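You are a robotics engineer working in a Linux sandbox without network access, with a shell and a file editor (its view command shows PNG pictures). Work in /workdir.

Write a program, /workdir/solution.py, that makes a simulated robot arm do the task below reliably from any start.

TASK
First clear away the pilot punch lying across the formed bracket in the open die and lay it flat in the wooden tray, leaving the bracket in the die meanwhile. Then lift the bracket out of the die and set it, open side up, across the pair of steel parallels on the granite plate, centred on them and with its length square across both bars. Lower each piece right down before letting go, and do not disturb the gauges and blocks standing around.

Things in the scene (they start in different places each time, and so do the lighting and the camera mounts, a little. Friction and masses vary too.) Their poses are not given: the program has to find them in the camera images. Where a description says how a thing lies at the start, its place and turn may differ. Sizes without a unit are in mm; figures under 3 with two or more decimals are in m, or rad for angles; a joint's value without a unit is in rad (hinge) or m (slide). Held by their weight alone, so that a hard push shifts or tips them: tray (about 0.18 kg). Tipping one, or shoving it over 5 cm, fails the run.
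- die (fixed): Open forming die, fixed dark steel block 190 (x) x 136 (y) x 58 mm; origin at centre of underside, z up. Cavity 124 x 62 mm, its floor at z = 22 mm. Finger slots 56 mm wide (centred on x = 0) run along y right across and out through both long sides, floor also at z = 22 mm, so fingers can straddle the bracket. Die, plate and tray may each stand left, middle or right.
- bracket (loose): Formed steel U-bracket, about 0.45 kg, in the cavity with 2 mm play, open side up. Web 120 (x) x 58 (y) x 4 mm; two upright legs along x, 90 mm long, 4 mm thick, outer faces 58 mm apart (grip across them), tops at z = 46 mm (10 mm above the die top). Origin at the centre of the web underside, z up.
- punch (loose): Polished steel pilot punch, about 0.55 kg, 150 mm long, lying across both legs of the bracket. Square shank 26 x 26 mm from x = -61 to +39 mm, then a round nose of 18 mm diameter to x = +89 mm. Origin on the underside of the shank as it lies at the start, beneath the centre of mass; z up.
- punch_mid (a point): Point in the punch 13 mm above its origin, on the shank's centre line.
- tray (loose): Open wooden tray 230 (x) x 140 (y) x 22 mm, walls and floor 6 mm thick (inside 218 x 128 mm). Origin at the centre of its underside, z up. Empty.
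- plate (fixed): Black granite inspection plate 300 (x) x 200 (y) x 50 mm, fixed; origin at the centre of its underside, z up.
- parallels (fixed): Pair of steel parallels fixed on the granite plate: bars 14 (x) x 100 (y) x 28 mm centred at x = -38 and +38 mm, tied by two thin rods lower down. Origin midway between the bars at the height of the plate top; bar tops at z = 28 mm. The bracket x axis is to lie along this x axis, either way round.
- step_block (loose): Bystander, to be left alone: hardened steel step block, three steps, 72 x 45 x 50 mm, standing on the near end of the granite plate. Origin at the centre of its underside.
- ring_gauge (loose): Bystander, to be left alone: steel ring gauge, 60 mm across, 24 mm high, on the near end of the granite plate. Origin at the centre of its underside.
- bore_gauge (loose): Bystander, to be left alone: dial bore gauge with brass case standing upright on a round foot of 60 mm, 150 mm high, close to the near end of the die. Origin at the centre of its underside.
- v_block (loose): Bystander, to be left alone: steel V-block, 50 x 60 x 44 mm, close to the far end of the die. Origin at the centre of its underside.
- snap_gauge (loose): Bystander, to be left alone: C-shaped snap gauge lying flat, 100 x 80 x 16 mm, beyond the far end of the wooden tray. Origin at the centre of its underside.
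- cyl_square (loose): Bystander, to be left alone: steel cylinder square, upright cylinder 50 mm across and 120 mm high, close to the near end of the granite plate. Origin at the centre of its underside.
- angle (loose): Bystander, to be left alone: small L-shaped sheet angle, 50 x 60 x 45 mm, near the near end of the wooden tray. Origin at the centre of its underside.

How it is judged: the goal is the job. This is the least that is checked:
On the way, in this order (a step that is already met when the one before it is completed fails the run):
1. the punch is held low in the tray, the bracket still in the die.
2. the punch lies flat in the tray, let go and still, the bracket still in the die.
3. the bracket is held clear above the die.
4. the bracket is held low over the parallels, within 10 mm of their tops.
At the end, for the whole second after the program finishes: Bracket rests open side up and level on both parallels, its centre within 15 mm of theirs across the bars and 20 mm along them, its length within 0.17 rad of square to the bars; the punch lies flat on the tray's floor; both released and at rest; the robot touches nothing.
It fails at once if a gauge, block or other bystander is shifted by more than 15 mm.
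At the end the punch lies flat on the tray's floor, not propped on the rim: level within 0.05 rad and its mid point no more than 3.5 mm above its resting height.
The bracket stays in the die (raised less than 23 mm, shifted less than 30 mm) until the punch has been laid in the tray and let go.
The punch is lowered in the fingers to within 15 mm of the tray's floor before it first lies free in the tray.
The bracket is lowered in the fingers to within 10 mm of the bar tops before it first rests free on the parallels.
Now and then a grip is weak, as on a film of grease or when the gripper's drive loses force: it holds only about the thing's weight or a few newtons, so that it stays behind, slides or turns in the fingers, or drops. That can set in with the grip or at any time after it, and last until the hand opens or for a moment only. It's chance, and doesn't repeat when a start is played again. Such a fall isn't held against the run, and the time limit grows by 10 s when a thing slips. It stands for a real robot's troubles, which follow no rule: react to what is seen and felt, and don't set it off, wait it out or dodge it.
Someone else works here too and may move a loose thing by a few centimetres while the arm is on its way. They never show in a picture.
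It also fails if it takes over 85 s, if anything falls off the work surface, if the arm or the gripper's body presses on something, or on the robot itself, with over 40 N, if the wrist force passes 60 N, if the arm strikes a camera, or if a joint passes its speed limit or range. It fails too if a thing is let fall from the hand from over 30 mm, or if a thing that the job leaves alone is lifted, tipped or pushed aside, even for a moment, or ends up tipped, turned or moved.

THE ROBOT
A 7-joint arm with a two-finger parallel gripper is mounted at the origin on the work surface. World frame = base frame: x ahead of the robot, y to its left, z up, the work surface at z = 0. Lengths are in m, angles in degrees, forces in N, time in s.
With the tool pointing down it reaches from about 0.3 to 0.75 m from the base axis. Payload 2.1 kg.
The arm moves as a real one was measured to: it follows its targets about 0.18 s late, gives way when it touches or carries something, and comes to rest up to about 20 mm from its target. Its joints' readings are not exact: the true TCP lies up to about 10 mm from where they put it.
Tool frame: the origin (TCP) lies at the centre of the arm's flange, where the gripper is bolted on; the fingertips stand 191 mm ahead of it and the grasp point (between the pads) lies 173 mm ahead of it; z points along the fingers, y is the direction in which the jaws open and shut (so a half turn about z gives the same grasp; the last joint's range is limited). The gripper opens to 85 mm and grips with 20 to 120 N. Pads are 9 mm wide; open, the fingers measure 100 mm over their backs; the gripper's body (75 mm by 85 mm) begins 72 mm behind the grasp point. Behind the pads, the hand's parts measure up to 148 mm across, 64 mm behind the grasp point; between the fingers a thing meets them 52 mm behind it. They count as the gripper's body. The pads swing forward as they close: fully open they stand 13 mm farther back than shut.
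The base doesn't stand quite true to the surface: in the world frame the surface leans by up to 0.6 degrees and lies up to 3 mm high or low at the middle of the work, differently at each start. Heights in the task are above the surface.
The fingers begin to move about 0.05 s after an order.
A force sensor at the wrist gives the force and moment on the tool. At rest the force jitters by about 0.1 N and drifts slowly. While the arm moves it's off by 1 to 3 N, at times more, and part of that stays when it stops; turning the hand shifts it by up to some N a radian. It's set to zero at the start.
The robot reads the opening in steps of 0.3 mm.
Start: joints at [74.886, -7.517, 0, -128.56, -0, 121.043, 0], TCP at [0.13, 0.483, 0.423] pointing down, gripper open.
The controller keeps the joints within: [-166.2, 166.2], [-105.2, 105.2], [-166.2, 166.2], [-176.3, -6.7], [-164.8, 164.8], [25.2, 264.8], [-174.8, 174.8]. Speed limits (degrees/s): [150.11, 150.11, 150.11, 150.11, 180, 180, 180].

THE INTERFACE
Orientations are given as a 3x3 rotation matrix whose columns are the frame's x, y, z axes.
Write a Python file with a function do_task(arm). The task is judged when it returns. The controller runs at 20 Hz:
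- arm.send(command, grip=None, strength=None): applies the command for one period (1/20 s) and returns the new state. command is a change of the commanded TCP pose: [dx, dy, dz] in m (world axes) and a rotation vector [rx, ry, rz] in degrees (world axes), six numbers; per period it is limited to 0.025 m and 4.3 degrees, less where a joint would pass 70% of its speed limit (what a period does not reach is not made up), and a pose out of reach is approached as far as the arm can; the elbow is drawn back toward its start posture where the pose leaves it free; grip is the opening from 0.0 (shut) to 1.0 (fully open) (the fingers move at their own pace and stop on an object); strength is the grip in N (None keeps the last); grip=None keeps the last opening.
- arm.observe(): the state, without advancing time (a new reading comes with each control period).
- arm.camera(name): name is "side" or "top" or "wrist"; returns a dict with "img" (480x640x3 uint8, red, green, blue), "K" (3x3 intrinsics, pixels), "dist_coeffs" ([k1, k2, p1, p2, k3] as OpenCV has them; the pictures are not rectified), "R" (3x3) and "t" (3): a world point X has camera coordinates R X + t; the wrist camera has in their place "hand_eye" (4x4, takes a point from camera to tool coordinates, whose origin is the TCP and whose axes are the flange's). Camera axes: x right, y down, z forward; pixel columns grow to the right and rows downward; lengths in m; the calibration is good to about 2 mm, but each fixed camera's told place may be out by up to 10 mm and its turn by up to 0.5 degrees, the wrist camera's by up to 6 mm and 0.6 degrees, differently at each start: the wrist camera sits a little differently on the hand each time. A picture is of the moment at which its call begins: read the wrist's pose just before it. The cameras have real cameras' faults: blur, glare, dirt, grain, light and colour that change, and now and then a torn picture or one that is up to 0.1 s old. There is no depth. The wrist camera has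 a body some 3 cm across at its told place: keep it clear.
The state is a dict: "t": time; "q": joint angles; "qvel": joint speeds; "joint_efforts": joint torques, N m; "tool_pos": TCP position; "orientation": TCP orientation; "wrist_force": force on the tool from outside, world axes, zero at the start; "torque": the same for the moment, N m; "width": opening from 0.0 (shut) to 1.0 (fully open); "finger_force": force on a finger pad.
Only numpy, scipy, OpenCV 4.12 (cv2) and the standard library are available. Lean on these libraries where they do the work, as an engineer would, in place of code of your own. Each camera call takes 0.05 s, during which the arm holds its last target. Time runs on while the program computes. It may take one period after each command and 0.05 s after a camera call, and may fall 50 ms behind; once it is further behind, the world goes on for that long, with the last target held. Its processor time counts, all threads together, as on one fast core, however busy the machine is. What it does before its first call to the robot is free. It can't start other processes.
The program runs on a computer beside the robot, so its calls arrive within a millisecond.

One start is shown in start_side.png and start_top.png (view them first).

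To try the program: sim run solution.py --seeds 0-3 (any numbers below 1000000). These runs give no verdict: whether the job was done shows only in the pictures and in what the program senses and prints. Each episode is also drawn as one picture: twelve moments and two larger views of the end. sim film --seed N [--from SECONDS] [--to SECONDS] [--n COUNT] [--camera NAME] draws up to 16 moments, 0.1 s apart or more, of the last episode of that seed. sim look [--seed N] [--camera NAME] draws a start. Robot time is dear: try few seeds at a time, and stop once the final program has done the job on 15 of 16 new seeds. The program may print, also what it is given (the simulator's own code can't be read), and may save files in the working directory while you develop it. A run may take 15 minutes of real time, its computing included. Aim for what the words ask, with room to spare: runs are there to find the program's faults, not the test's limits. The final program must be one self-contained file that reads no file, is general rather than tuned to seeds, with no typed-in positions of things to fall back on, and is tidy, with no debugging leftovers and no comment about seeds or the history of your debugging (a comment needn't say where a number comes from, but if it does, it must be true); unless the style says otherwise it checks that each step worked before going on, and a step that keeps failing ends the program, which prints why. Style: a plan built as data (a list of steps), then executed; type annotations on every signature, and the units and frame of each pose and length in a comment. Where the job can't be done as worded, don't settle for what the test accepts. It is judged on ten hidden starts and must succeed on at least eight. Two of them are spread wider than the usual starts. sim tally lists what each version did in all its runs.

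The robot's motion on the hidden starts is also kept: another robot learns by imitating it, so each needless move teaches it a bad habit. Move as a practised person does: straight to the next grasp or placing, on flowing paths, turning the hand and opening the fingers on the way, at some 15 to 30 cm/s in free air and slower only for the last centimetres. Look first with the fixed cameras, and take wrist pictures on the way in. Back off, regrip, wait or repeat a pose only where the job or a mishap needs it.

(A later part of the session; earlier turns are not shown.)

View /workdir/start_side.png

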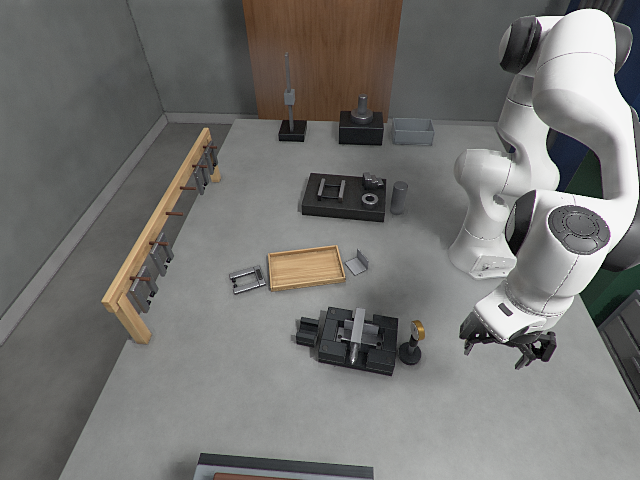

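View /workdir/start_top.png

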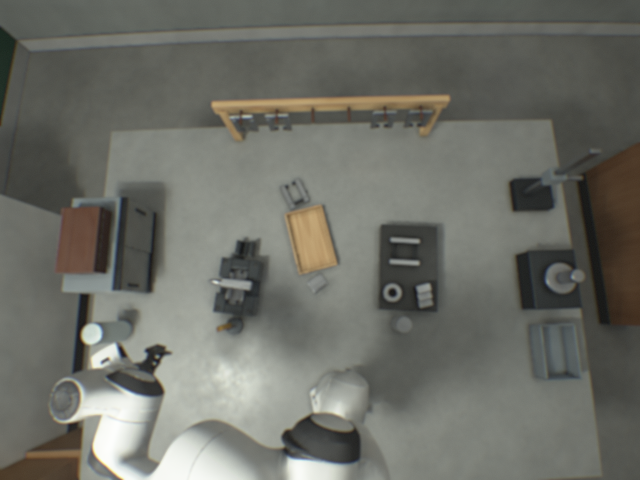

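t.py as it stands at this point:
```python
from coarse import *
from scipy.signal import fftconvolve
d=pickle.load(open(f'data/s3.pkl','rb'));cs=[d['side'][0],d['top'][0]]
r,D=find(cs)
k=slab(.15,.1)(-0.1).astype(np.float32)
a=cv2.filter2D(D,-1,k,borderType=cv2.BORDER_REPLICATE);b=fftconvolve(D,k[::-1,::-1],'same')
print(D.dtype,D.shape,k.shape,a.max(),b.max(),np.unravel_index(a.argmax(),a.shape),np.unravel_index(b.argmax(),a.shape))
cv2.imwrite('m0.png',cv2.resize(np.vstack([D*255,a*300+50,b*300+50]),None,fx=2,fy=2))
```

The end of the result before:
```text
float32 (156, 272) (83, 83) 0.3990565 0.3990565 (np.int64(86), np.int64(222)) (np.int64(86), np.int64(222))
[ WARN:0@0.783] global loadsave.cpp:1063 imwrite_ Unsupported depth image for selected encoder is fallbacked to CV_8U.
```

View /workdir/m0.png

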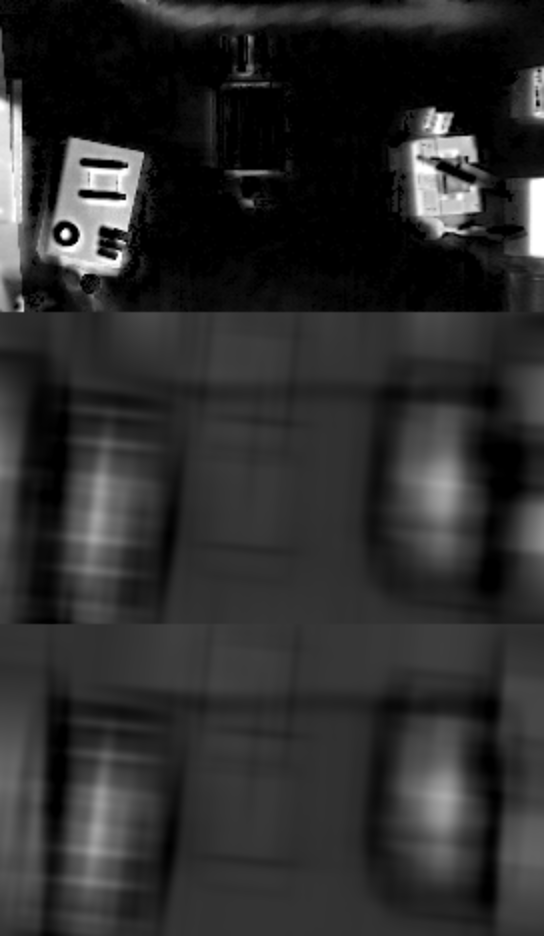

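```bash
cd /workdir; cat > probe1.py <<'E'
import numpy as np, pickle, time
from scipy.spatial.transform import Rotation as Rot
def do_task(arm):
    s=arm.observe(); log=[]; pics=[]
    side=arm.camera('side')
    k=0 if abs((-side['R'].T@side['t'])[0]-0.4199)<1e-3 else 1
    W={0:[(.555,.30,.40,100),(.555,.30,.33,125),(.555,.30,.30,125),(.555,.30,.38,125),(.59,-.05,.38,-30),(.59,-.05,.28,-30),(.59,-.05,.38,-30),(.52,-.39,.38,-8),(.52,-.39,.30,-8)],
       1:[(.53,-.23,.40,-60),(.53,-.23,.33,-60),(.53,-.23,.30,-60),(.53,-.23,.38,20),(.62,.12,.38,0),(.62,.12,.28,0),(.62,.12,.38,0),(.45,.38,.38,4),(.45,.38,.30,4)]}[k]
    cur=np.r_[s['tool_pos'],np.degrees(np.arctan2(s['orientation'][1,0],s['orientation'][0,0]))]
    for w in W:
        w=np.array(w,float); d=w-cur; n=int(20*max(np.linalg.norm(d[:3])/.16,abs(d[3])/40,.8)); st=cur.copy()
        for i in range(1,n+15):
            u=min(i/n,1); p=st+d*(10*u**3-15*u**4+6*u**5); e=p-cur; cur=p
            s=arm.send([*e[:3],0,0,e[3]]); log.append((cur.copy(),s))
        s=arm.observe(); pics.append((s,arm.camera('wrist')))
    for g in (0.75,0.5,0.3,0.0,1.0):
        for i in range(14): s=arm.send([0]*6,grip=g); log.append((cur.copy(),s))
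        s=arm.observe(); pics.append((s,arm.camera('wrist')))
    pickle.dump((log,pics),open(f'/workdir/data/p{k}.pkl','wb'))
E
sed -i 's/(.52,-.39,.30,-8)/(.52,-.39,.31,-8)/; s/(.45,.38,.30,4)/(.45,.38,.31,4)/; s/,.30,125)/,.31,125)/; s/,.30,-60)/,.31,-60)/' probe1.py
sim run probe1.py --seeds 0-1; python3 -c "import matplotlib"; cat > t.py <<'E'
import pickle,cv2,numpy as np
from scipy.spatial.transform import Rotation as Rot
np.set_printoptions(precision=1,suppress=True,linewidth=170)
for k in (0,1):
    log,pics=pickle.load(open(f'data/p{k}.pkl','rb'))
    ims=[p[1]['img'] for p in pics]; ims=[ims[i] for i in (0,1,2,3,4,5,8,9,11)]
    cv2.imwrite(f'm{k}.png',np.vstack([np.hstack(ims[i:i+3]) for i in(0,3,6)])[...,::-1])
    if k==0:
      for i,(c,s) in enumerate(log):
        if i%3==0:
          Rc=Rot.from_euler('z',c[3],degrees=True).as_matrix()@np.diag([1,-1,-1])
          print('%.2f'%s['t'],c[:3]*1000,'e',(s['tool_pos']-c[:3])*1000,'lag',(s['tool_pos']-(log[max(i-3,0)][0][:3]*.4+log[max(i-4,0)][0][:3]*.6))*1000,np.degrees(Rot.from_matrix(s['orientation']@Rc.T).as_rotvec()),s['wrist_force'],'%.2f'%s['width'],'%.1f'%s['finger_force'])
E
python3 t.py
```

View /workdir/m0.png

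View /workdir/m1.png

```text
seed 0: ran (25.5 s)
  peaks (forces smoothed over 0.04 s; joint_speed as a share of its limit): {'wrist_N': 1.59, 'joint_speed': 0.32}
seed 1: ran (27.1 s)
  peaks (forces smoothed over 0.04 s; joint_speed as a share of its limit): {'wrist_N': 1.55, 'joint_speed': 0.4}
seed 0 drawn, picture: /workdir/pics/film_18_0.png
seed 1 drawn, picture: /workdir/pics/film_18_1.png
2 run
0.10 [130.4 482.8 420.5] e [-0.  0. -0.] lag [-0.  0. -0.] [-0.2  0.1  0. ] [-0.  -0.1  0.1] 1.00 0.0
0.25 [131.7 482.2 420.4] e [-1.3  0.6  0.1] lag [-0.  0.  0.] [-0.2  0.1 -0.1] [-0.1 -0.2  0.1] 1.00 0.0
0.40 [136.9 480.  420.2] e [-6.4  2.8  0.3] lag [-0.8  0.4  0. ] [-0.2  0.1 -0.4] [-0.1  0.1  0.2] 1.00 0.0
0.55 [147.7 475.3 419.7] e [-14.8   6.7   0.7] lag [-2.6  1.5  0.1] [-0.3  0.1 -1.3] [-0.6  0.1 -0.3] 1.00 0.0
0.70 [165.1 467.8 418.8] e [-23.5  11.3   0.8] lag [-3.5  2.7 -0.2] [-0.3  0.2 -2. ] [-1.2  0.2  0.1] 1.00 0.0
0.85 [189.2 457.5 417.7] e [-30.6  15.6   0.5] lag [-2.5  3.5 -0.8] [-0.4  0.4 -2.6] [-0.5 -0.3  0.2] 1.00 0.0
1.00 [219.5 444.4 416.2] e [-36.7  19.    0.5] lag [-1.1  3.7 -1.2] [-0.5  0.7 -3.2] [-0.4  0.5 -0.5] 1.00 0.0
1.15 [255.  429.1 414.5] e [-42.2  20.9   1.4] lag [-0.2  2.9 -0.7] [-0.6  0.8 -3.6] [-0.   0.4 -0.1] 1.00 0.0
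1.30 [294.3 412.2 412.6] e [-47.2  20.5   2.9] lag [-0.5  0.4  0.6] [-0.4  0.9 -4. ] [-1.1  0.1  0. ] 1.00 0.0
1.45 [335.7 394.4 410.6] e [-52.   17.5   2.3] lag [-2.5 -3.8 -0.1] [-0.   0.9 -4.2] [-0.4 -0.7  0. ] 1.00 0.0
1.60 [377.4 376.4 408.6] e [-55.1  14.3   1.2] lag [-5.  -7.2 -1.2] [ 0.1  0.9 -4.2] [-0.3  0.7  0. ] 1.00 0.0
1.75 [417.6 359.1 406.6] e [-55.1  12.3   1.5] lag [-6.6 -8.5 -0.9] [ 0.   0.6 -4. ] [-0.   0.6 -0.3] 1.00 0.0
1.90 [454.6 343.2 404.8] e [-52.4  10.5   1.6] lag [-7.6 -8.8 -0.6] [-0.2 -0.  -3.7] [ 0.4 -0.2  0.1] 1.00 0.0
2.05 [486.7 329.4 403.3] e [-47.6   8.7   0.9] lag [-8.3 -8.2 -1. ] [-0.1 -0.4 -3.4] [ 0.9 -0.1  0.1] 1.00 0.0
2.20 [513.  318.1 402. ] e [-40.8   6.7  -0.5] lag [-8.5 -7.2 -2. ] [ 0.  -0.7 -3. ] [-0.7 -0.4  0.1] 1.00 0.0
2.35 [532.6 309.6 401.1] e [-32.8   4.1  -1.9] lag [-8.3 -6.4 -3.1] [-0.1 -0.8 -2.5] [ 0.2 -0.2 -0.2] 1.00 0.0
2.50 [545.6 304.  400.5] e [-24.1   1.1  -2.8] lag [-7.7 -6.  -3.6] [-0.3 -0.8 -2.1] [-0.2 -0.3 -0.1] 1.00 0.0
2.65 [552.5 301.1 400.1] e [-15.9  -1.5  -3.3] lag [-6.9 -5.4 -3.8] [-0.5 -0.8 -1.7] [ 0.4 -0.2 -0.1] 1.00 0.0
2.80 [554.8 300.1 400. ] e [-9.6 -2.6 -3.8] lag [-6.3 -4.1 -4. ] [-0.6 -0.8 -1.3] [ 0.3 -0.1 -0.3] 1.00 0.0
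2.95 [555. 300. 400.] e [-6.3 -2.4 -4.1] lag [-5.9 -2.6 -4.1] [-0.5 -0.8 -1.1] [-0.   0.1  0. ] 1.00 0.0
3.10 [555. 300. 400.] e [-5.8 -1.5 -4. ] lag [-5.8 -1.5 -4. ] [-0.4 -0.7 -1. ] [-0.1  0.4  0. ] 1.00 0.0
3.25 [555. 300. 400.] e [-5.8 -0.9 -3.9] lag [-5.8 -0.9 -3.9] [-0.2 -0.6 -0.9] [-0.2 -0.1  0.2] 1.00 0.0
3.40 [555. 300. 400.] e [-5.6 -0.8 -4.1] lag [-5.6 -0.8 -4.1] [-0.  -0.5 -0.9] [-0.3 -0.1  0. ] 1.00 0.0
3.55 [555. 300. 400.] e [-5.4 -0.8 -4.3] lag [-5.4 -0.8 -4.3] [ 0.1 -0.4 -0.9] [-0.3 -0.1  0. ] 1.00 0.0
3.75 [555.  300.  398.9] e [-5.3 -0.8 -3.3] lag [-5.3 -0.8 -4.4] [ 0.3 -0.3 -1.3] [-0.3  0.  -0.3] 1.00 0.0
3.90 [555.  300.  387.4] e [-5.3 -0.5  7.7] lag [-5.3 -0.5 -4.3] [ 0.4 -0.2 -5. ] [-0.2 -0.3  0. ] 1.00 0.0
4.05 [555. 300. 365.] e [-5.1  0.1 25.1] lag [-5.1  0.1 -0.5] [ 0.3  0.3 -9.6] [-0.4 -0.1  0.8] 1.00 0.0
4.20 [555.  300.  342.6] e [-3.   0.8 31.2] lag [-3.   0.8  4. ] [  0.2   0.7 -10.8] [ 0.1 -0.4  1.4] 1.00 0.0
4.35 [555.  300.  331.1] e [-1.3  1.  17.5] lag [-1.3  1.   2. ] [ 0.1  0.9 -7.6] [-0.3 -0.6 -0.8] 1.00 0.0
4.50 [555. 300. 330.] e [-0.5  1.2 -0.8] lag [-0.5  1.2 -3.3] [-0.1  1.1 -3.4] [-0.4 -0.1 -1.2] 1.00 0.0
4.65 [555. 300. 330.] e [-0.4  1.8 -5.7] lag [-0.4  1.8 -5.7] [-0.2  1.2 -1.9] [-0.6 -0.  -0.1] 1.00 0.0
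4.80 [555. 300. 330.] e [-0.5  2.3 -5.6] lag [-0.5  2.3 -5.6] [-0.2  1.1 -1.5] [-0.5  0.  -0.1] 1.00 0.0
4.95 [555. 300. 330.] e [-0.5  2.4 -5.7] lag [-0.5  2.4 -5.7] [-0.2  1.1 -1.4] [-0.5  0.1 -0. ] 1.00 0.0
5.10 [555. 300. 330.] e [-0.5  2.3 -5.8] lag [-0.5  2.3 -5.8] [-0.2  1.1 -1.3] [-0.6 -0.1 -0.1] 1.00 0.0
5.30 [555.  300.  329.7] e [-0.4  2.2 -5.5] lag [-0.4  2.2 -5.8] [-0.2  1.2 -1.3] [-0.5  0.  -0.1] 1.00 0.0
5.45 [555.  300.  326.4] e [-0.4  2.2 -2.3] lag [-0.4  2.2 -5.7] [-0.1  1.1 -1.2] [-0.7 -0.1  0.2] 1.00 0.0
5.60 [555. 300. 320.] e [-0.3  2.3  4.1] lag [-0.3  2.3 -3.2] [-0.1  1.1 -1.2] [-0.7 -0.4  0.1] 1.00 0.0
5.75 [555.  300.  313.6] e [-0.8  1.9  8.4] lag [-0.8  1.9  0.6] [-0.   1.  -1.2] [-0.4 -0.3  0.4] 1.00 0.0
5.90 [555.  300.  310.3] e [-1.3  1.6  6. ] lag [-1.3  1.6  1.6] [-0.   1.  -1.2] [-0.6 -0.5  0.4] 1.00 0.0
6.05 [555. 300. 310.] e [-1.4  1.6  0.8] lag [-1.4  1.6  0.1] [-0.1  1.  -1.1] [-0.6 -0.1 -0. ] 1.00 0.0
6.20 [555. 300. 310.] e [-1.2  1.7 -1.2] lag [-1.2  1.7 -1.2] [-0.1  1.1 -1.1] [-0.5  0.1 -0. ] 1.00 0.0
6.35 [555. 300. 310.] e [-1.2  1.7 -1.2] lag [-1.2  1.7 -1.2] [-0.1  1.1 -1. ] [-0.5  0.1  0.2] 1.00 0.0
6.50 [555. 300. 310.] e [-1.1  1.6 -1.2] lag [-1.1  1.6 -1.2] [-0.1  1.1 -1. ] [-0.4  0.2  0.1] 1.00 0.0
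6.65 [555. 300. 310.] e [-1.1  1.6 -1.2] lag [-1.1  1.6 -1.2] [-0.1  1.1 -1. ] [-0.6 -0.1 -0.1] 1.00 0.0
6.85 [555.  300.  311.1] e [-1.1  1.6 -2.4] lag [-1.1  1.6 -1.3] [-0.1  1.1 -0.9] [-0.3 -0.1  0.1] 1.00 0.0
7.00 [555.  300.  322.6] e [ -1.1   1.6 -13.9] lag [-1.1  1.6 -1.8] [-0.1  1.1 -0.9] [-0.5  0.3  0. ] 1.00 0.0
7.15 [555. 300. 345.] e [ -0.9   1.7 -33.5] lag [-0.9  1.7 -7.8] [ 0.1  0.8 -0.9] [-0.6  0.1 -0.6] 1.00 0.0
7.30 [555.  300.  367.4] e [ -0.4   2.2 -40.7] lag [ -0.4   2.2 -13.4] [ 0.3  0.4 -0.8] [-0.5 -0.1 -1. ] 1.00 0.0
7.45 [555.  300.  378.9] e [ -0.4   2.2 -27. ] lag [ -0.4   2.2 -11.5] [ 0.5  0.3 -0.7] [-0.6  0.6  0.4] 1.00 0.0
7.60 [555. 300. 380.] e [-1.4  1.5 -8.3] lag [-1.4  1.5 -5.8] [ 0.7  0.1 -0.7] [-0.6 -0.   0.9] 1.00 0.0
7.75 [555. 300. 380.] e [-2.   1.  -3.2] lag [-2.   1.  -3.2] [ 0.8 -0.  -0.7] [-0.5  0.1  0.1] 1.00 0.0
7.90 [555. 300. 380.] e [-2.1  0.9 -3.4] lag [-2.1  0.9 -3.4] [ 0.7  0.  -0.6] [-0.6  0.1 -0.2] 1.00 0.0
8.05 [555. 300. 380.] e [-2.2  0.9 -3.4] lag [-2.2  0.9 -3.4] [ 0.7  0.  -0.6] [-0.4  0.2 -0.3] 1.00 0.0
8.20 [555. 300. 380.] e [-2.2  0.9 -3.4] lag [-2.2  0.9 -3.4] [ 0.7  0.  -0.6] [-0.3 -0.  -0.1] 1.00 0.0
8.40 [555.  299.9 380. ] e [-2.1  1.  -3.4] lag [-2.1  0.9 -3.4] [ 0.7  0.  -0.6] [-0.4 -0.2 -0.1] 1.00 0.0
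8.55 [555.1 299.1 380. ] e [-2.2  1.7 -3.5] lag [-2.1  0.9 -3.5] [ 0.7  0.  -0.2] [-0.6  0.  -0.2] 1.00 0.0
8.70 [555.3 296.7 380. ] e [-2.1  3.6 -3.5] lag [-1.9  0.9 -3.5] [0.7 0.  0.8] [-0.5  0.  -0. ] 1.00 0.0
8.85 [555.8 291.9 380. ] e [-1.5  6.4 -3.5] lag [-1.   1.  -3.5] [0.7 0.  2.7] [-0.8  0.3 -0.2] 1.00 0.0
9.00 [556.6 284.3 380. ] e [-0.4 10.3 -3.5] lag [ 0.5  1.6 -3.5] [0.7 0.  4.5] [-0.7 -0.2  0.3] 1.00 0.0
9.15 [557.6 273.7 380. ] e [ 1.2 15.4 -3.9] lag [ 2.4  3.2 -3.9] [0.7 0.  6.3] [-0.3  0.2  0.3] 1.00 0.0
9.30 [559.  260.1 380. ] e [ 3.  20.5 -5.6] lag [ 4.6  4.5 -5.6] [0.5 0.2 8. ] [-0.5 -0.  -0.4] 1.00 0.0
9.45 [560.6 243.5 380. ] e [ 4.3 24.4 -7. ] lag [ 6.3  4.9 -7. ] [0.2 0.4 9.7] [-0.2  0.3  0.3] 1.00 0.0
9.60 [562.6 224.3 380. ] e [ 4.7 27.3 -6.8] lag [ 7.   4.5 -6.8] [-0.1  0.5 11.2] [ 0.7 -0.4  1. ] 1.00 0.0
9.75 [564.7 202.7 380. ] e [ 4.6 29.5 -5.9] lag [ 7.2  3.9 -5.9] [-0.3  0.7 12.6] [-0.4 -0.3  0.1] 1.00 0.0
9.90 [567.1 179.4 380. ] e [ 4.3 31.1 -5.1] lag [ 7.1  3.3 -5.1] [-0.6  0.9 13.7] [-0.8  0.7 -0.4] 1.00 0.0
10.05 [569.5 154.7 380. ] e [ 4.1 32.1 -4.7] lag [ 7.1  2.6 -4.7] [-0.7  1.  14.6] [-0.1  0.9 -0.4] 1.00 0.0
10.20 [572.1 129.3 380. ] e [ 4.  32.5 -4.6] lag [ 7.1  2.1 -4.6] [-0.8  1.  15.1] [-0.2  0.6 -0.4] 1.00 0.0
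10.35 [574.6 103.8 380. ] e [ 3.9 32.1 -4.6] lag [ 6.9  1.5 -4.6] [-0.9  1.  15.3] [ 0.3 -0.9 -0.6] 1.00 0.0
10.50 [577.1  78.8 380. ] e [ 3.7 31.  -4.5] lag [ 6.7  0.9 -4.5] [-1.   1.1 15.2] [ 0.6 -0.5  0.8] 1.00 0.0
10.65 [579.5  54.9 380. ] e [ 3.4 29.4 -4.3] lag [ 6.3  0.5 -4.3] [-1.1  1.1 14.7] [ 0.9 -0.9  0.7] 1.00 0.0
10.80 [581.7  32.7 380. ] e [ 3.2 27.1 -4.2] lag [ 5.9  0.2 -4.2] [-1.   1.1 13.9] [-0.4 -1.5  0.1] 1.00 0.0
10.95 [583.7  12.6 380. ] e [ 2.9 24.4 -4.1] lag [ 5.3  0.  -4.1] [-1.   1.1 12.8] [ 1.2 -1.1 -0. ] 1.00 0.0
11.10 [585.5  -4.9 380. ] e [ 2.1 21.2 -3.8] lag [ 4.2 -0.1 -3.8] [-1.   1.1 11.4] [ 0.6 -1.5 -0.3] 1.00 0.0
11.25 [587.  -19.5 380. ] e [ 0.9 17.8 -3.5] lag [ 2.7 -0.1 -3.5] [-0.9  1.   9.9] [ 0.6 -0.5  0.2] 1.00 0.0
11.40 [588.1 -31.1 380. ] e [-0.5 14.3 -3.4] lag [ 1.   0.  -3.4] [-0.8  1.   8.3] [ 0.5 -1.2 -0.2] 1.00 0.0
11.55 [589.  -39.7 380. ] e [-1.7 10.9 -3.4] lag [-0.7  0.2 -3.4] [-0.8  1.   6.6] [ 0.5 -0.7 -0.1] 1.00 0.0
11.70 [589.5 -45.3 380. ] e [-2.8  7.3 -3.3] lag [-2.1  0.1 -3.3] [-0.7  1.   5. ] [ 0.3 -1.2  0.1] 1.00 0.0
11.85 [589.9 -48.5 380. ] e [-3.6  3.6 -3.3] lag [-3.2 -0.5 -3.3] [-0.7  0.9  3.5] [ 0.2 -1.3  0.3] 1.00 0.0
12.00 [590.  -49.8 380. ] e [-3.9  1.  -3.5] lag [-3.8 -0.8 -3.5] [-0.7  0.9  2.4] [ 0.5 -1.1 -0.2] 1.00 0.0
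12.15 [590. -50. 380.] e [-4.  -0.1 -3.7] lag [-4.  -0.5 -3.7] [-0.6  0.9  1.6] [ 0.6 -0.9 -0. ] 1.00 0.0
12.30 [590. -50. 380.] e [-3.9 -0.  -4. ] lag [-3.9 -0.  -4. ] [-0.4  0.9  1.3] [ 0.2 -0.6 -0.2] 1.00 0.0
12.45 [590. -50. 380.] e [-3.8  0.3 -4.3] lag [-3.8  0.3 -4.3] [-0.3  0.9  1.2] [ 0.2 -0.8  0.2] 1.00 0.0
12.60 [590. -50. 380.] e [-3.8  0.4 -4.5] lag [-3.8  0.4 -4.5] [-0.2  0.9  1.2] [ 0.8 -0.7  0.2] 1.00 0.0
12.75 [590. -50. 380.] e [-3.7  0.3 -4.7] lag [-3.7  0.3 -4.7] [-0.1  0.9  1.1] [ 0.3 -0.9  0.2] 1.00 0.0
12.95 [590.  -50.  379.8] e [-3.6  0.4 -4.8] lag [-3.6  0.4 -5. ] [0.1 0.9 1.1] [ 0.3 -0.8  0. ] 1.00 0.0
13.10 [590.  -50.  369.6] e [-3.6  0.4  5.3] lag [-3.6  0.4 -5. ] [0.1 0.8 1.1] [ 0.5 -0.7 -0.2] 1.00 0.0
13.25 [590.  -50.  341.6] e [-2.7  0.3 31.2] lag [-2.7  0.3 -0.2] [0.2 0.6 1.1] [ 0.4 -0.8  1.2] 1.00 0.0
13.40 [590.  -50.  307.5] e [-1.8  0.1 47.2] lag [-1.8  0.1  6.6] [-0.   0.3  1.1] [ 0.6 -0.8  1.2] 1.00 0.0
13.55 [590.  -50.  284.9] e [-1.5  0.3 35.1] lag [-1.5  0.3  6. ] [-0.4  0.4  1.1] [ 0.1 -0.4 -0.1] 1.00 0.0
13.70 [590. -50. 280.] e [-1.3  0.5  7.5] lag [-1.3  0.5 -0.7] [-0.7  0.8  1.2] [ 0.4 -0.9 -1.5] 1.00 0.0
13.85 [590. -50. 280.] e [-0.6  0.6 -6.5] lag [-0.6  0.6 -6.6] [-0.8  1.1  1.2] [ 0.3 -0.8 -1. ] 1.00 0.0
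14.00 [590. -50. 280.] e [-0.5  0.3 -6.6] lag [-0.5  0.3 -6.6] [-0.7  1.   1.2] [ 0.4 -0.6  0.3] 1.00 0.0
14.15 [590. -50. 280.] e [-0.5  0.1 -6.3] lag [-0.5  0.1 -6.3] [-0.6  1.   1.2] [ 0.2 -0.5  0.2] 1.00 0.0
14.30 [590. -50. 280.] e [-0.5  0.1 -6.3] lag [-0.5  0.1 -6.3] [-0.5  1.   1.1] [ 0.4 -0.6  0.1] 1.00 0.0
14.50 [590.  -50.  280.2] e [-0.5  0.2 -6.7] lag [-0.5  0.2 -6.5] [-0.3  1.   1.1] [ 0.4 -0.6  0.1] 1.00 0.0
14.65 [590.  -50.  290.4] e [ -0.4   0.2 -16.6] lag [-0.4  0.2 -6.4] [-0.2  0.9  1.1] [ 0.2 -1.  -0.3] 1.00 0.0
14.80 [590.  -50.  318.4] e [  0.1   0.3 -39.6] lag [ 0.1  0.3 -8.3] [-0.2  0.4  1.1] [ 0.3 -1.  -0.7] 1.00 0.0
14.95 [590.  -50.  352.5] e [  1.    0.6 -54.2] lag [  1.    0.6 -13.6] [0.1 0.1 1. ] [ 0.  -1.1 -1.4] 1.00 0.0
15.10 [590.  -50.  375.1] e [  1.8   0.9 -42. ] lag [  1.8   0.9 -12.9] [ 0.5 -0.1  0.9] [0.5 0.  0.7] 1.00 0.0
15.25 [590. -50. 380.] e [  0.3   0.8 -14.1] lag [ 0.3  0.8 -6. ] [ 0.7 -0.5  0.9] [ 0.7 -0.4  1.4] 1.00 0.0
15.40 [590. -50. 380.] e [-1.6  0.5 -0.7] lag [-1.6  0.5 -0.6] [ 0.8 -0.8  0.9] [ 0.2 -0.9  1.1] 1.00 0.0
15.55 [590. -50. 380.] e [-1.7  0.5 -1. ] lag [-1.7  0.5 -1. ] [ 0.8 -0.7  0.9] [ 0.4 -1.2 -0.4] 1.00 0.0
15.70 [590. -50. 380.] e [-1.7  0.7 -1.4] lag [-1.7  0.7 -1.4] [ 0.8 -0.6  0.9] [ 0.4 -0.8  0. ] 1.00 0.0
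15.85 [590. -50. 380.] e [-1.7  0.7 -1.4] lag [-1.7  0.7 -1.4] [ 0.8 -0.6  0.9] [ 0.5 -0.7  0.1] 1.00 0.0
16.05 [590. -50. 380.] e [-1.7  0.7 -1.4] lag [-1.7  0.7 -1.4] [ 0.8 -0.6  0.9] [ 0.3 -0.8 -0.2] 1.00 0.0
16.20 [589.5 -52.4 380. ] e [-1.2  3.  -1.5] lag [-1.7  0.6 -1.5] [ 0.8 -0.6  0.7] [ 0.5 -0.9 -0.2] 1.00 0.0
16.35 [587.7 -61.3 380. ] e [ 0.5 10.5 -1.5] lag [-1.5  0.8 -1.5] [ 0.7 -0.6  0.1] [ 0.5 -0.6  0.1] 1.00 0.0
16.50 [584.  -79.2 380. ] e [ 3.6 22.2 -1.5] lag [-0.6  2.  -1.5] [ 0.5 -0.6 -1.5] [ 0.6 -0.1 -0. ] 1.00 0.0
16.65 [ 578.4 -106.5  380. ] e [ 7.6 35.  -1.5] lag [ 1.1  3.5 -1.5] [ 0.4 -0.6 -2.9] [ 0.6 -0.1  0.2] 1.00 0.0
16.80 [ 571.1 -141.9  380. ] e [11.2 44.9 -1.5] lag [ 2.6  3.4 -1.5] [ 0.4 -0.6 -3.6] [1.  0.1 0.3] 1.00 0.0
16.95 [ 562.6 -183.3  380. ] e [12.6 50.6 -1.4] lag [ 2.5  1.7 -1.4] [ 0.2 -0.6 -4.2] [ 0.8 -1.  -0.1] 1.00 0.0
17.10 [ 553.5 -227.4  380. ] e [10.5 53.1 -1.3] lag [-0.4  0.5 -1.3] [-0.1 -0.5 -4.5] [ 1.3 -0.6  0.8] 1.00 0.0
17.25 [ 544.5 -271.   380. ] e [ 5.3 53.4 -1.7] lag [-5.5  0.9 -1.7] [-0.3 -0.5 -4.5] [-0.1 -0.9  0.3] 1.00 0.0
17.40 [ 536.3 -310.7  380. ] e [ 1.4 50.2 -1.5] lag [-8.6  2.  -1.5] [-0.7 -0.4 -4.2] [-0.4 -0.9 -0.2] 1.00 0.0
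17.55 [ 529.6 -343.6  380. ] e [-1.3 43.5 -1.3] lag [-9.6  3.  -1.3] [-1.  -0.3 -3.7] [ 0.4 -0.3 -0.9] 1.00 0.0
17.70 [ 524.6 -367.8  380. ] e [-3.3 34.2 -1.6] lag [-9.5  3.9 -1.6] [-1.  -0.2 -3.1] [-0.5 -1.2  0. ] 1.00 0.0
17.85 [ 521.5 -382.6  380. ] e [-4.9 23.4 -2.2] lag [-8.8  4.3 -2.2] [-1.  -0.  -2.4] [ 0.7 -0.7 -0.4] 1.00 0.0
18.00 [ 520.2 -389.   380. ] e [-5.9 13.  -2.8] lag [-7.7  4.3 -2.8] [-1.1  0.1 -1.7] [ 0.1 -0.6 -0. ] 1.00 0.0
18.15 [ 520. -390.  380.] e [-6.2  5.8 -3.2] lag [-6.6  4.  -3.2] [-1.1  0.2 -1.2] [ 0.3 -1.1 -0.1] 1.00 0.0
18.30 [ 520. -390.  380.] e [-5.1  4.4 -3.2] lag [-5.1  4.3 -3.2] [-1.   0.2 -1.1] [ 0.9 -0.9  0.1] 1.00 0.0
18.45 [ 520. -390.  380.] e [-3.9  5.4 -3. ] lag [-3.9  5.4 -3. ] [-0.9  0.1 -0.9] [ 0.3 -0.7  0.1] 1.00 0.0
18.60 [ 520. -390.  380.] e [-3.5  5.7 -3. ] lag [-3.5  5.7 -3. ] [-0.8 -0.  -0.9] [ 0.2 -0.5  0.3] 1.00 0.0
18.75 [ 520. -390.  380.] e [-3.6  5.5 -3.1] lag [-3.6  5.5 -3.1] [-0.7 -0.1 -0.9] [ 0.5 -0.7  0. ] 1.00 0.0
18.95 [ 520.  -390.   379.8] e [-3.7  5.3 -3. ] lag [-3.7  5.3 -3.2] [-0.5 -0.2 -0.9] [ 0.5 -0.6 -0. ] 1.00 0.0
19.10 [ 520.  -390.   372.8] e [-3.6  5.3  4. ] lag [-3.6  5.3 -3.2] [-0.5 -0.2 -0.9] [ 0.6 -0.7  0.2] 1.00 0.0
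19.25 [ 520.  -390.   353.1] e [-3.4  5.2 20.6] lag [-3.4  5.2 -1.3] [-0.2 -0.1 -0.9] [ 0.  -0.5  0.9] 1.00 0.0
19.40 [ 520.  -390.   329.3] e [-2.2  4.2 32.1] lag [-2.2  4.2  3.7] [ 0.1  0.4 -0.9] [ 0.3 -1.   0.2] 1.00 0.0
19.55 [ 520.  -390.   313.4] e [-0.4  2.8 24.6] lag [-0.4  2.8  4.2] [ 0.1  0.6 -0.9] [ 0.5 -0.9 -0.5] 1.00 0.0
19.70 [ 520. -390.  310.] e [0.5 2.2 5. ] lag [ 0.5  2.2 -0.7] [ 0.2  0.8 -0.8] [ 0.6 -0.8 -1.4] 1.00 0.0
19.85 [ 520. -390.  310.] e [ 1.1  1.9 -4.8] lag [ 1.1  1.9 -4.9] [ 0.3  1.  -0.8] [ 0.3 -0.8 -0.9] 1.00 0.0
20.00 [ 520. -390.  310.] e [ 1.2  1.7 -5. ] lag [ 1.2  1.7 -5. ] [ 0.4  0.9 -0.8] [ 0.5 -0.5  0. ] 1.00 0.0
20.15 [ 520. -390.  310.] e [ 1.1  1.7 -5. ] lag [ 1.1  1.7 -5. ] [ 0.5  0.8 -0.8] [ 0.7 -0.8  0.2] 1.00 0.0
20.30 [ 520. -390.  310.] e [ 1.1  1.6 -5.1] lag [ 1.1  1.6 -5.1] [ 0.5  0.7 -0.8] [ 0.4 -0.6  0.3] 1.00 0.0
20.50 [ 520. -390.  310.] e [ 1.2  1.6 -5.2] lag [ 1.2  1.6 -5.2] [ 0.6  0.7 -0.8] [ 0.7 -0.6  0. ] 1.00 0.0
20.65 [ 520. -390.  310.] e [ 1.2  1.6 -5.2] lag [ 1.2  1.6 -5.2] [ 0.7  0.6 -0.9] [ 0.6 -0.5 -0. ] 0.76 0.0
20.80 [ 520. -390.  310.] e [ 1.2  1.6 -5.2] lag [ 1.2  1.6 -5.2] [ 0.7  0.6 -0.9] [ 0.6 -0.7  0.1] 0.75 0.0
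20.95 [ 520. -390.  310.] e [ 1.2  1.6 -5.3] lag [ 1.2  1.6 -5.3] [ 0.8  0.6 -0.9] [ 0.5 -0.5  0.2] 0.75 0.0
21.10 [ 520. -390.  310.] e [ 1.2  1.6 -5.3] lag [ 1.2  1.6 -5.3] [ 0.8  0.5 -0.9] [ 0.4 -0.5  0.2] 0.75 0.0
21.30 [ 520. -390.  310.] e [ 1.1  1.6 -5.4] lag [ 1.1  1.6 -5.4] [ 0.9  0.5 -0.8] [ 0.5 -0.4 -0.1] 0.68 0.0
21.45 [ 520. -390.  310.] e [ 1.1  1.6 -5.4] lag [ 1.1  1.6 -5.4] [ 0.9  0.5 -0.8] [ 0.7 -0.6  0.2] 0.50 0.0
21.60 [ 520. -390.  310.] e [ 1.1  1.6 -5.4] lag [ 1.1  1.6 -5.4] [ 0.9  0.5 -0.8] [ 0.7 -0.7  0.2] 0.50 0.0
21.75 [ 520. -390.  310.] e [ 1.1  1.5 -5.4] lag [ 1.1  1.5 -5.4] [ 0.9  0.5 -0.7] [ 0.4 -0.2 -0.1] 0.50 0.0
21.90 [ 520. -390.  310.] e [ 1.1  1.5 -5.4] lag [ 1.1  1.5 -5.4] [ 0.9  0.5 -0.7] [ 0.4 -0.4  0. ] 0.50 0.0
22.10 [ 520. -390.  310.] e [ 1.1  1.4 -5.5] lag [ 1.1  1.4 -5.5] [ 0.9  0.5 -0.7] [ 0.4 -0.5  0.3] 0.34 0.0
22.25 [ 520. -390.  310.] e [ 1.1  1.5 -5.5] lag [ 1.1  1.5 -5.5] [ 0.9  0.5 -0.6] [ 0.4 -0.6 -0.1] 0.30 0.0
22.40 [ 520. -390.  310.] e [ 1.1  1.4 -5.5] lag [ 1.1  1.4 -5.5] [ 0.9  0.5 -0.6] [ 0.4 -0.5  0.1] 0.30 0.0
22.55 [ 520. -390.  310.] e [ 1.   1.4 -5.5] lag [ 1.   1.4 -5.5] [ 0.9  0.5 -0.6] [ 0.4 -0.6 -0.2] 0.30 0.0
22.75 [ 520. -390.  310.] e [ 1.   1.4 -5.5] lag [ 1.   1.4 -5.5] [ 0.9  0.5 -0.6] [ 0.6 -0.4 -0.1] 0.30 0.0
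22.90 [ 520. -390.  310.] e [ 1.   1.4 -5.5] lag [ 1.   1.4 -5.5] [ 0.9  0.5 -0.6] [ 0.5 -0.6  0. ] 0.06 0.0
23.05 [ 520. -390.  310.] e [ 1.   1.4 -5.6] lag [ 1.   1.4 -5.6] [ 0.9  0.5 -0.5] [ 0.4 -0.5  0.3] 0.00 0.0
23.20 [ 520. -390.  310.] e [ 1.   1.4 -5.6] lag [ 1.   1.4 -5.6] [ 0.9  0.5 -0.5] [ 0.4 -0.5  0.2] 0.00 0.0
23.35 [ 520. -390.  310.] e [ 1.   1.3 -5.6] lag [ 1.   1.3 -5.6] [ 0.9  0.5 -0.5] [ 0.6 -0.4  0.1] 0.00 0.0
23.55 [ 520. -390.  310.] e [ 1.   1.3 -5.6] lag [ 1.   1.3 -5.6] [ 0.9  0.5 -0.5] [ 0.5 -0.5  0.2] 0.07 0.0
23.70 [ 520. -390.  310.] e [ 1.   1.3 -5.6] lag [ 1.   1.3 -5.6] [ 0.9  0.5 -0.5] [ 0.5 -0.6  0.4] 0.33 0.0
23.85 [ 520. -390.  310.] e [ 1.   1.3 -5.6] lag [ 1.   1.3 -5.6] [ 0.9  0.5 -0.5] [ 0.5 -0.5  0.1] 0.60 0.0
24.00 [ 520. -390.  310.] e [ 1.   1.3 -5.6] lag [ 1.   1.3 -5.6] [ 0.9  0.4 -0.4] [ 0.3 -0.6  0.2] 0.86 0.0
24.15 [ 520. -390.  310.] e [ 1.   1.3 -5.6] lag [ 1.   1.3 -5.6] [ 0.9  0.4 -0.4] [ 0.5 -0.6  0.3] 1.00 0.0
Traceback (most recent call last):
  File "<string>", line 1, in <module>
    import matplotlib
ModuleNotFoundError: No module named 'matplotlib'
```

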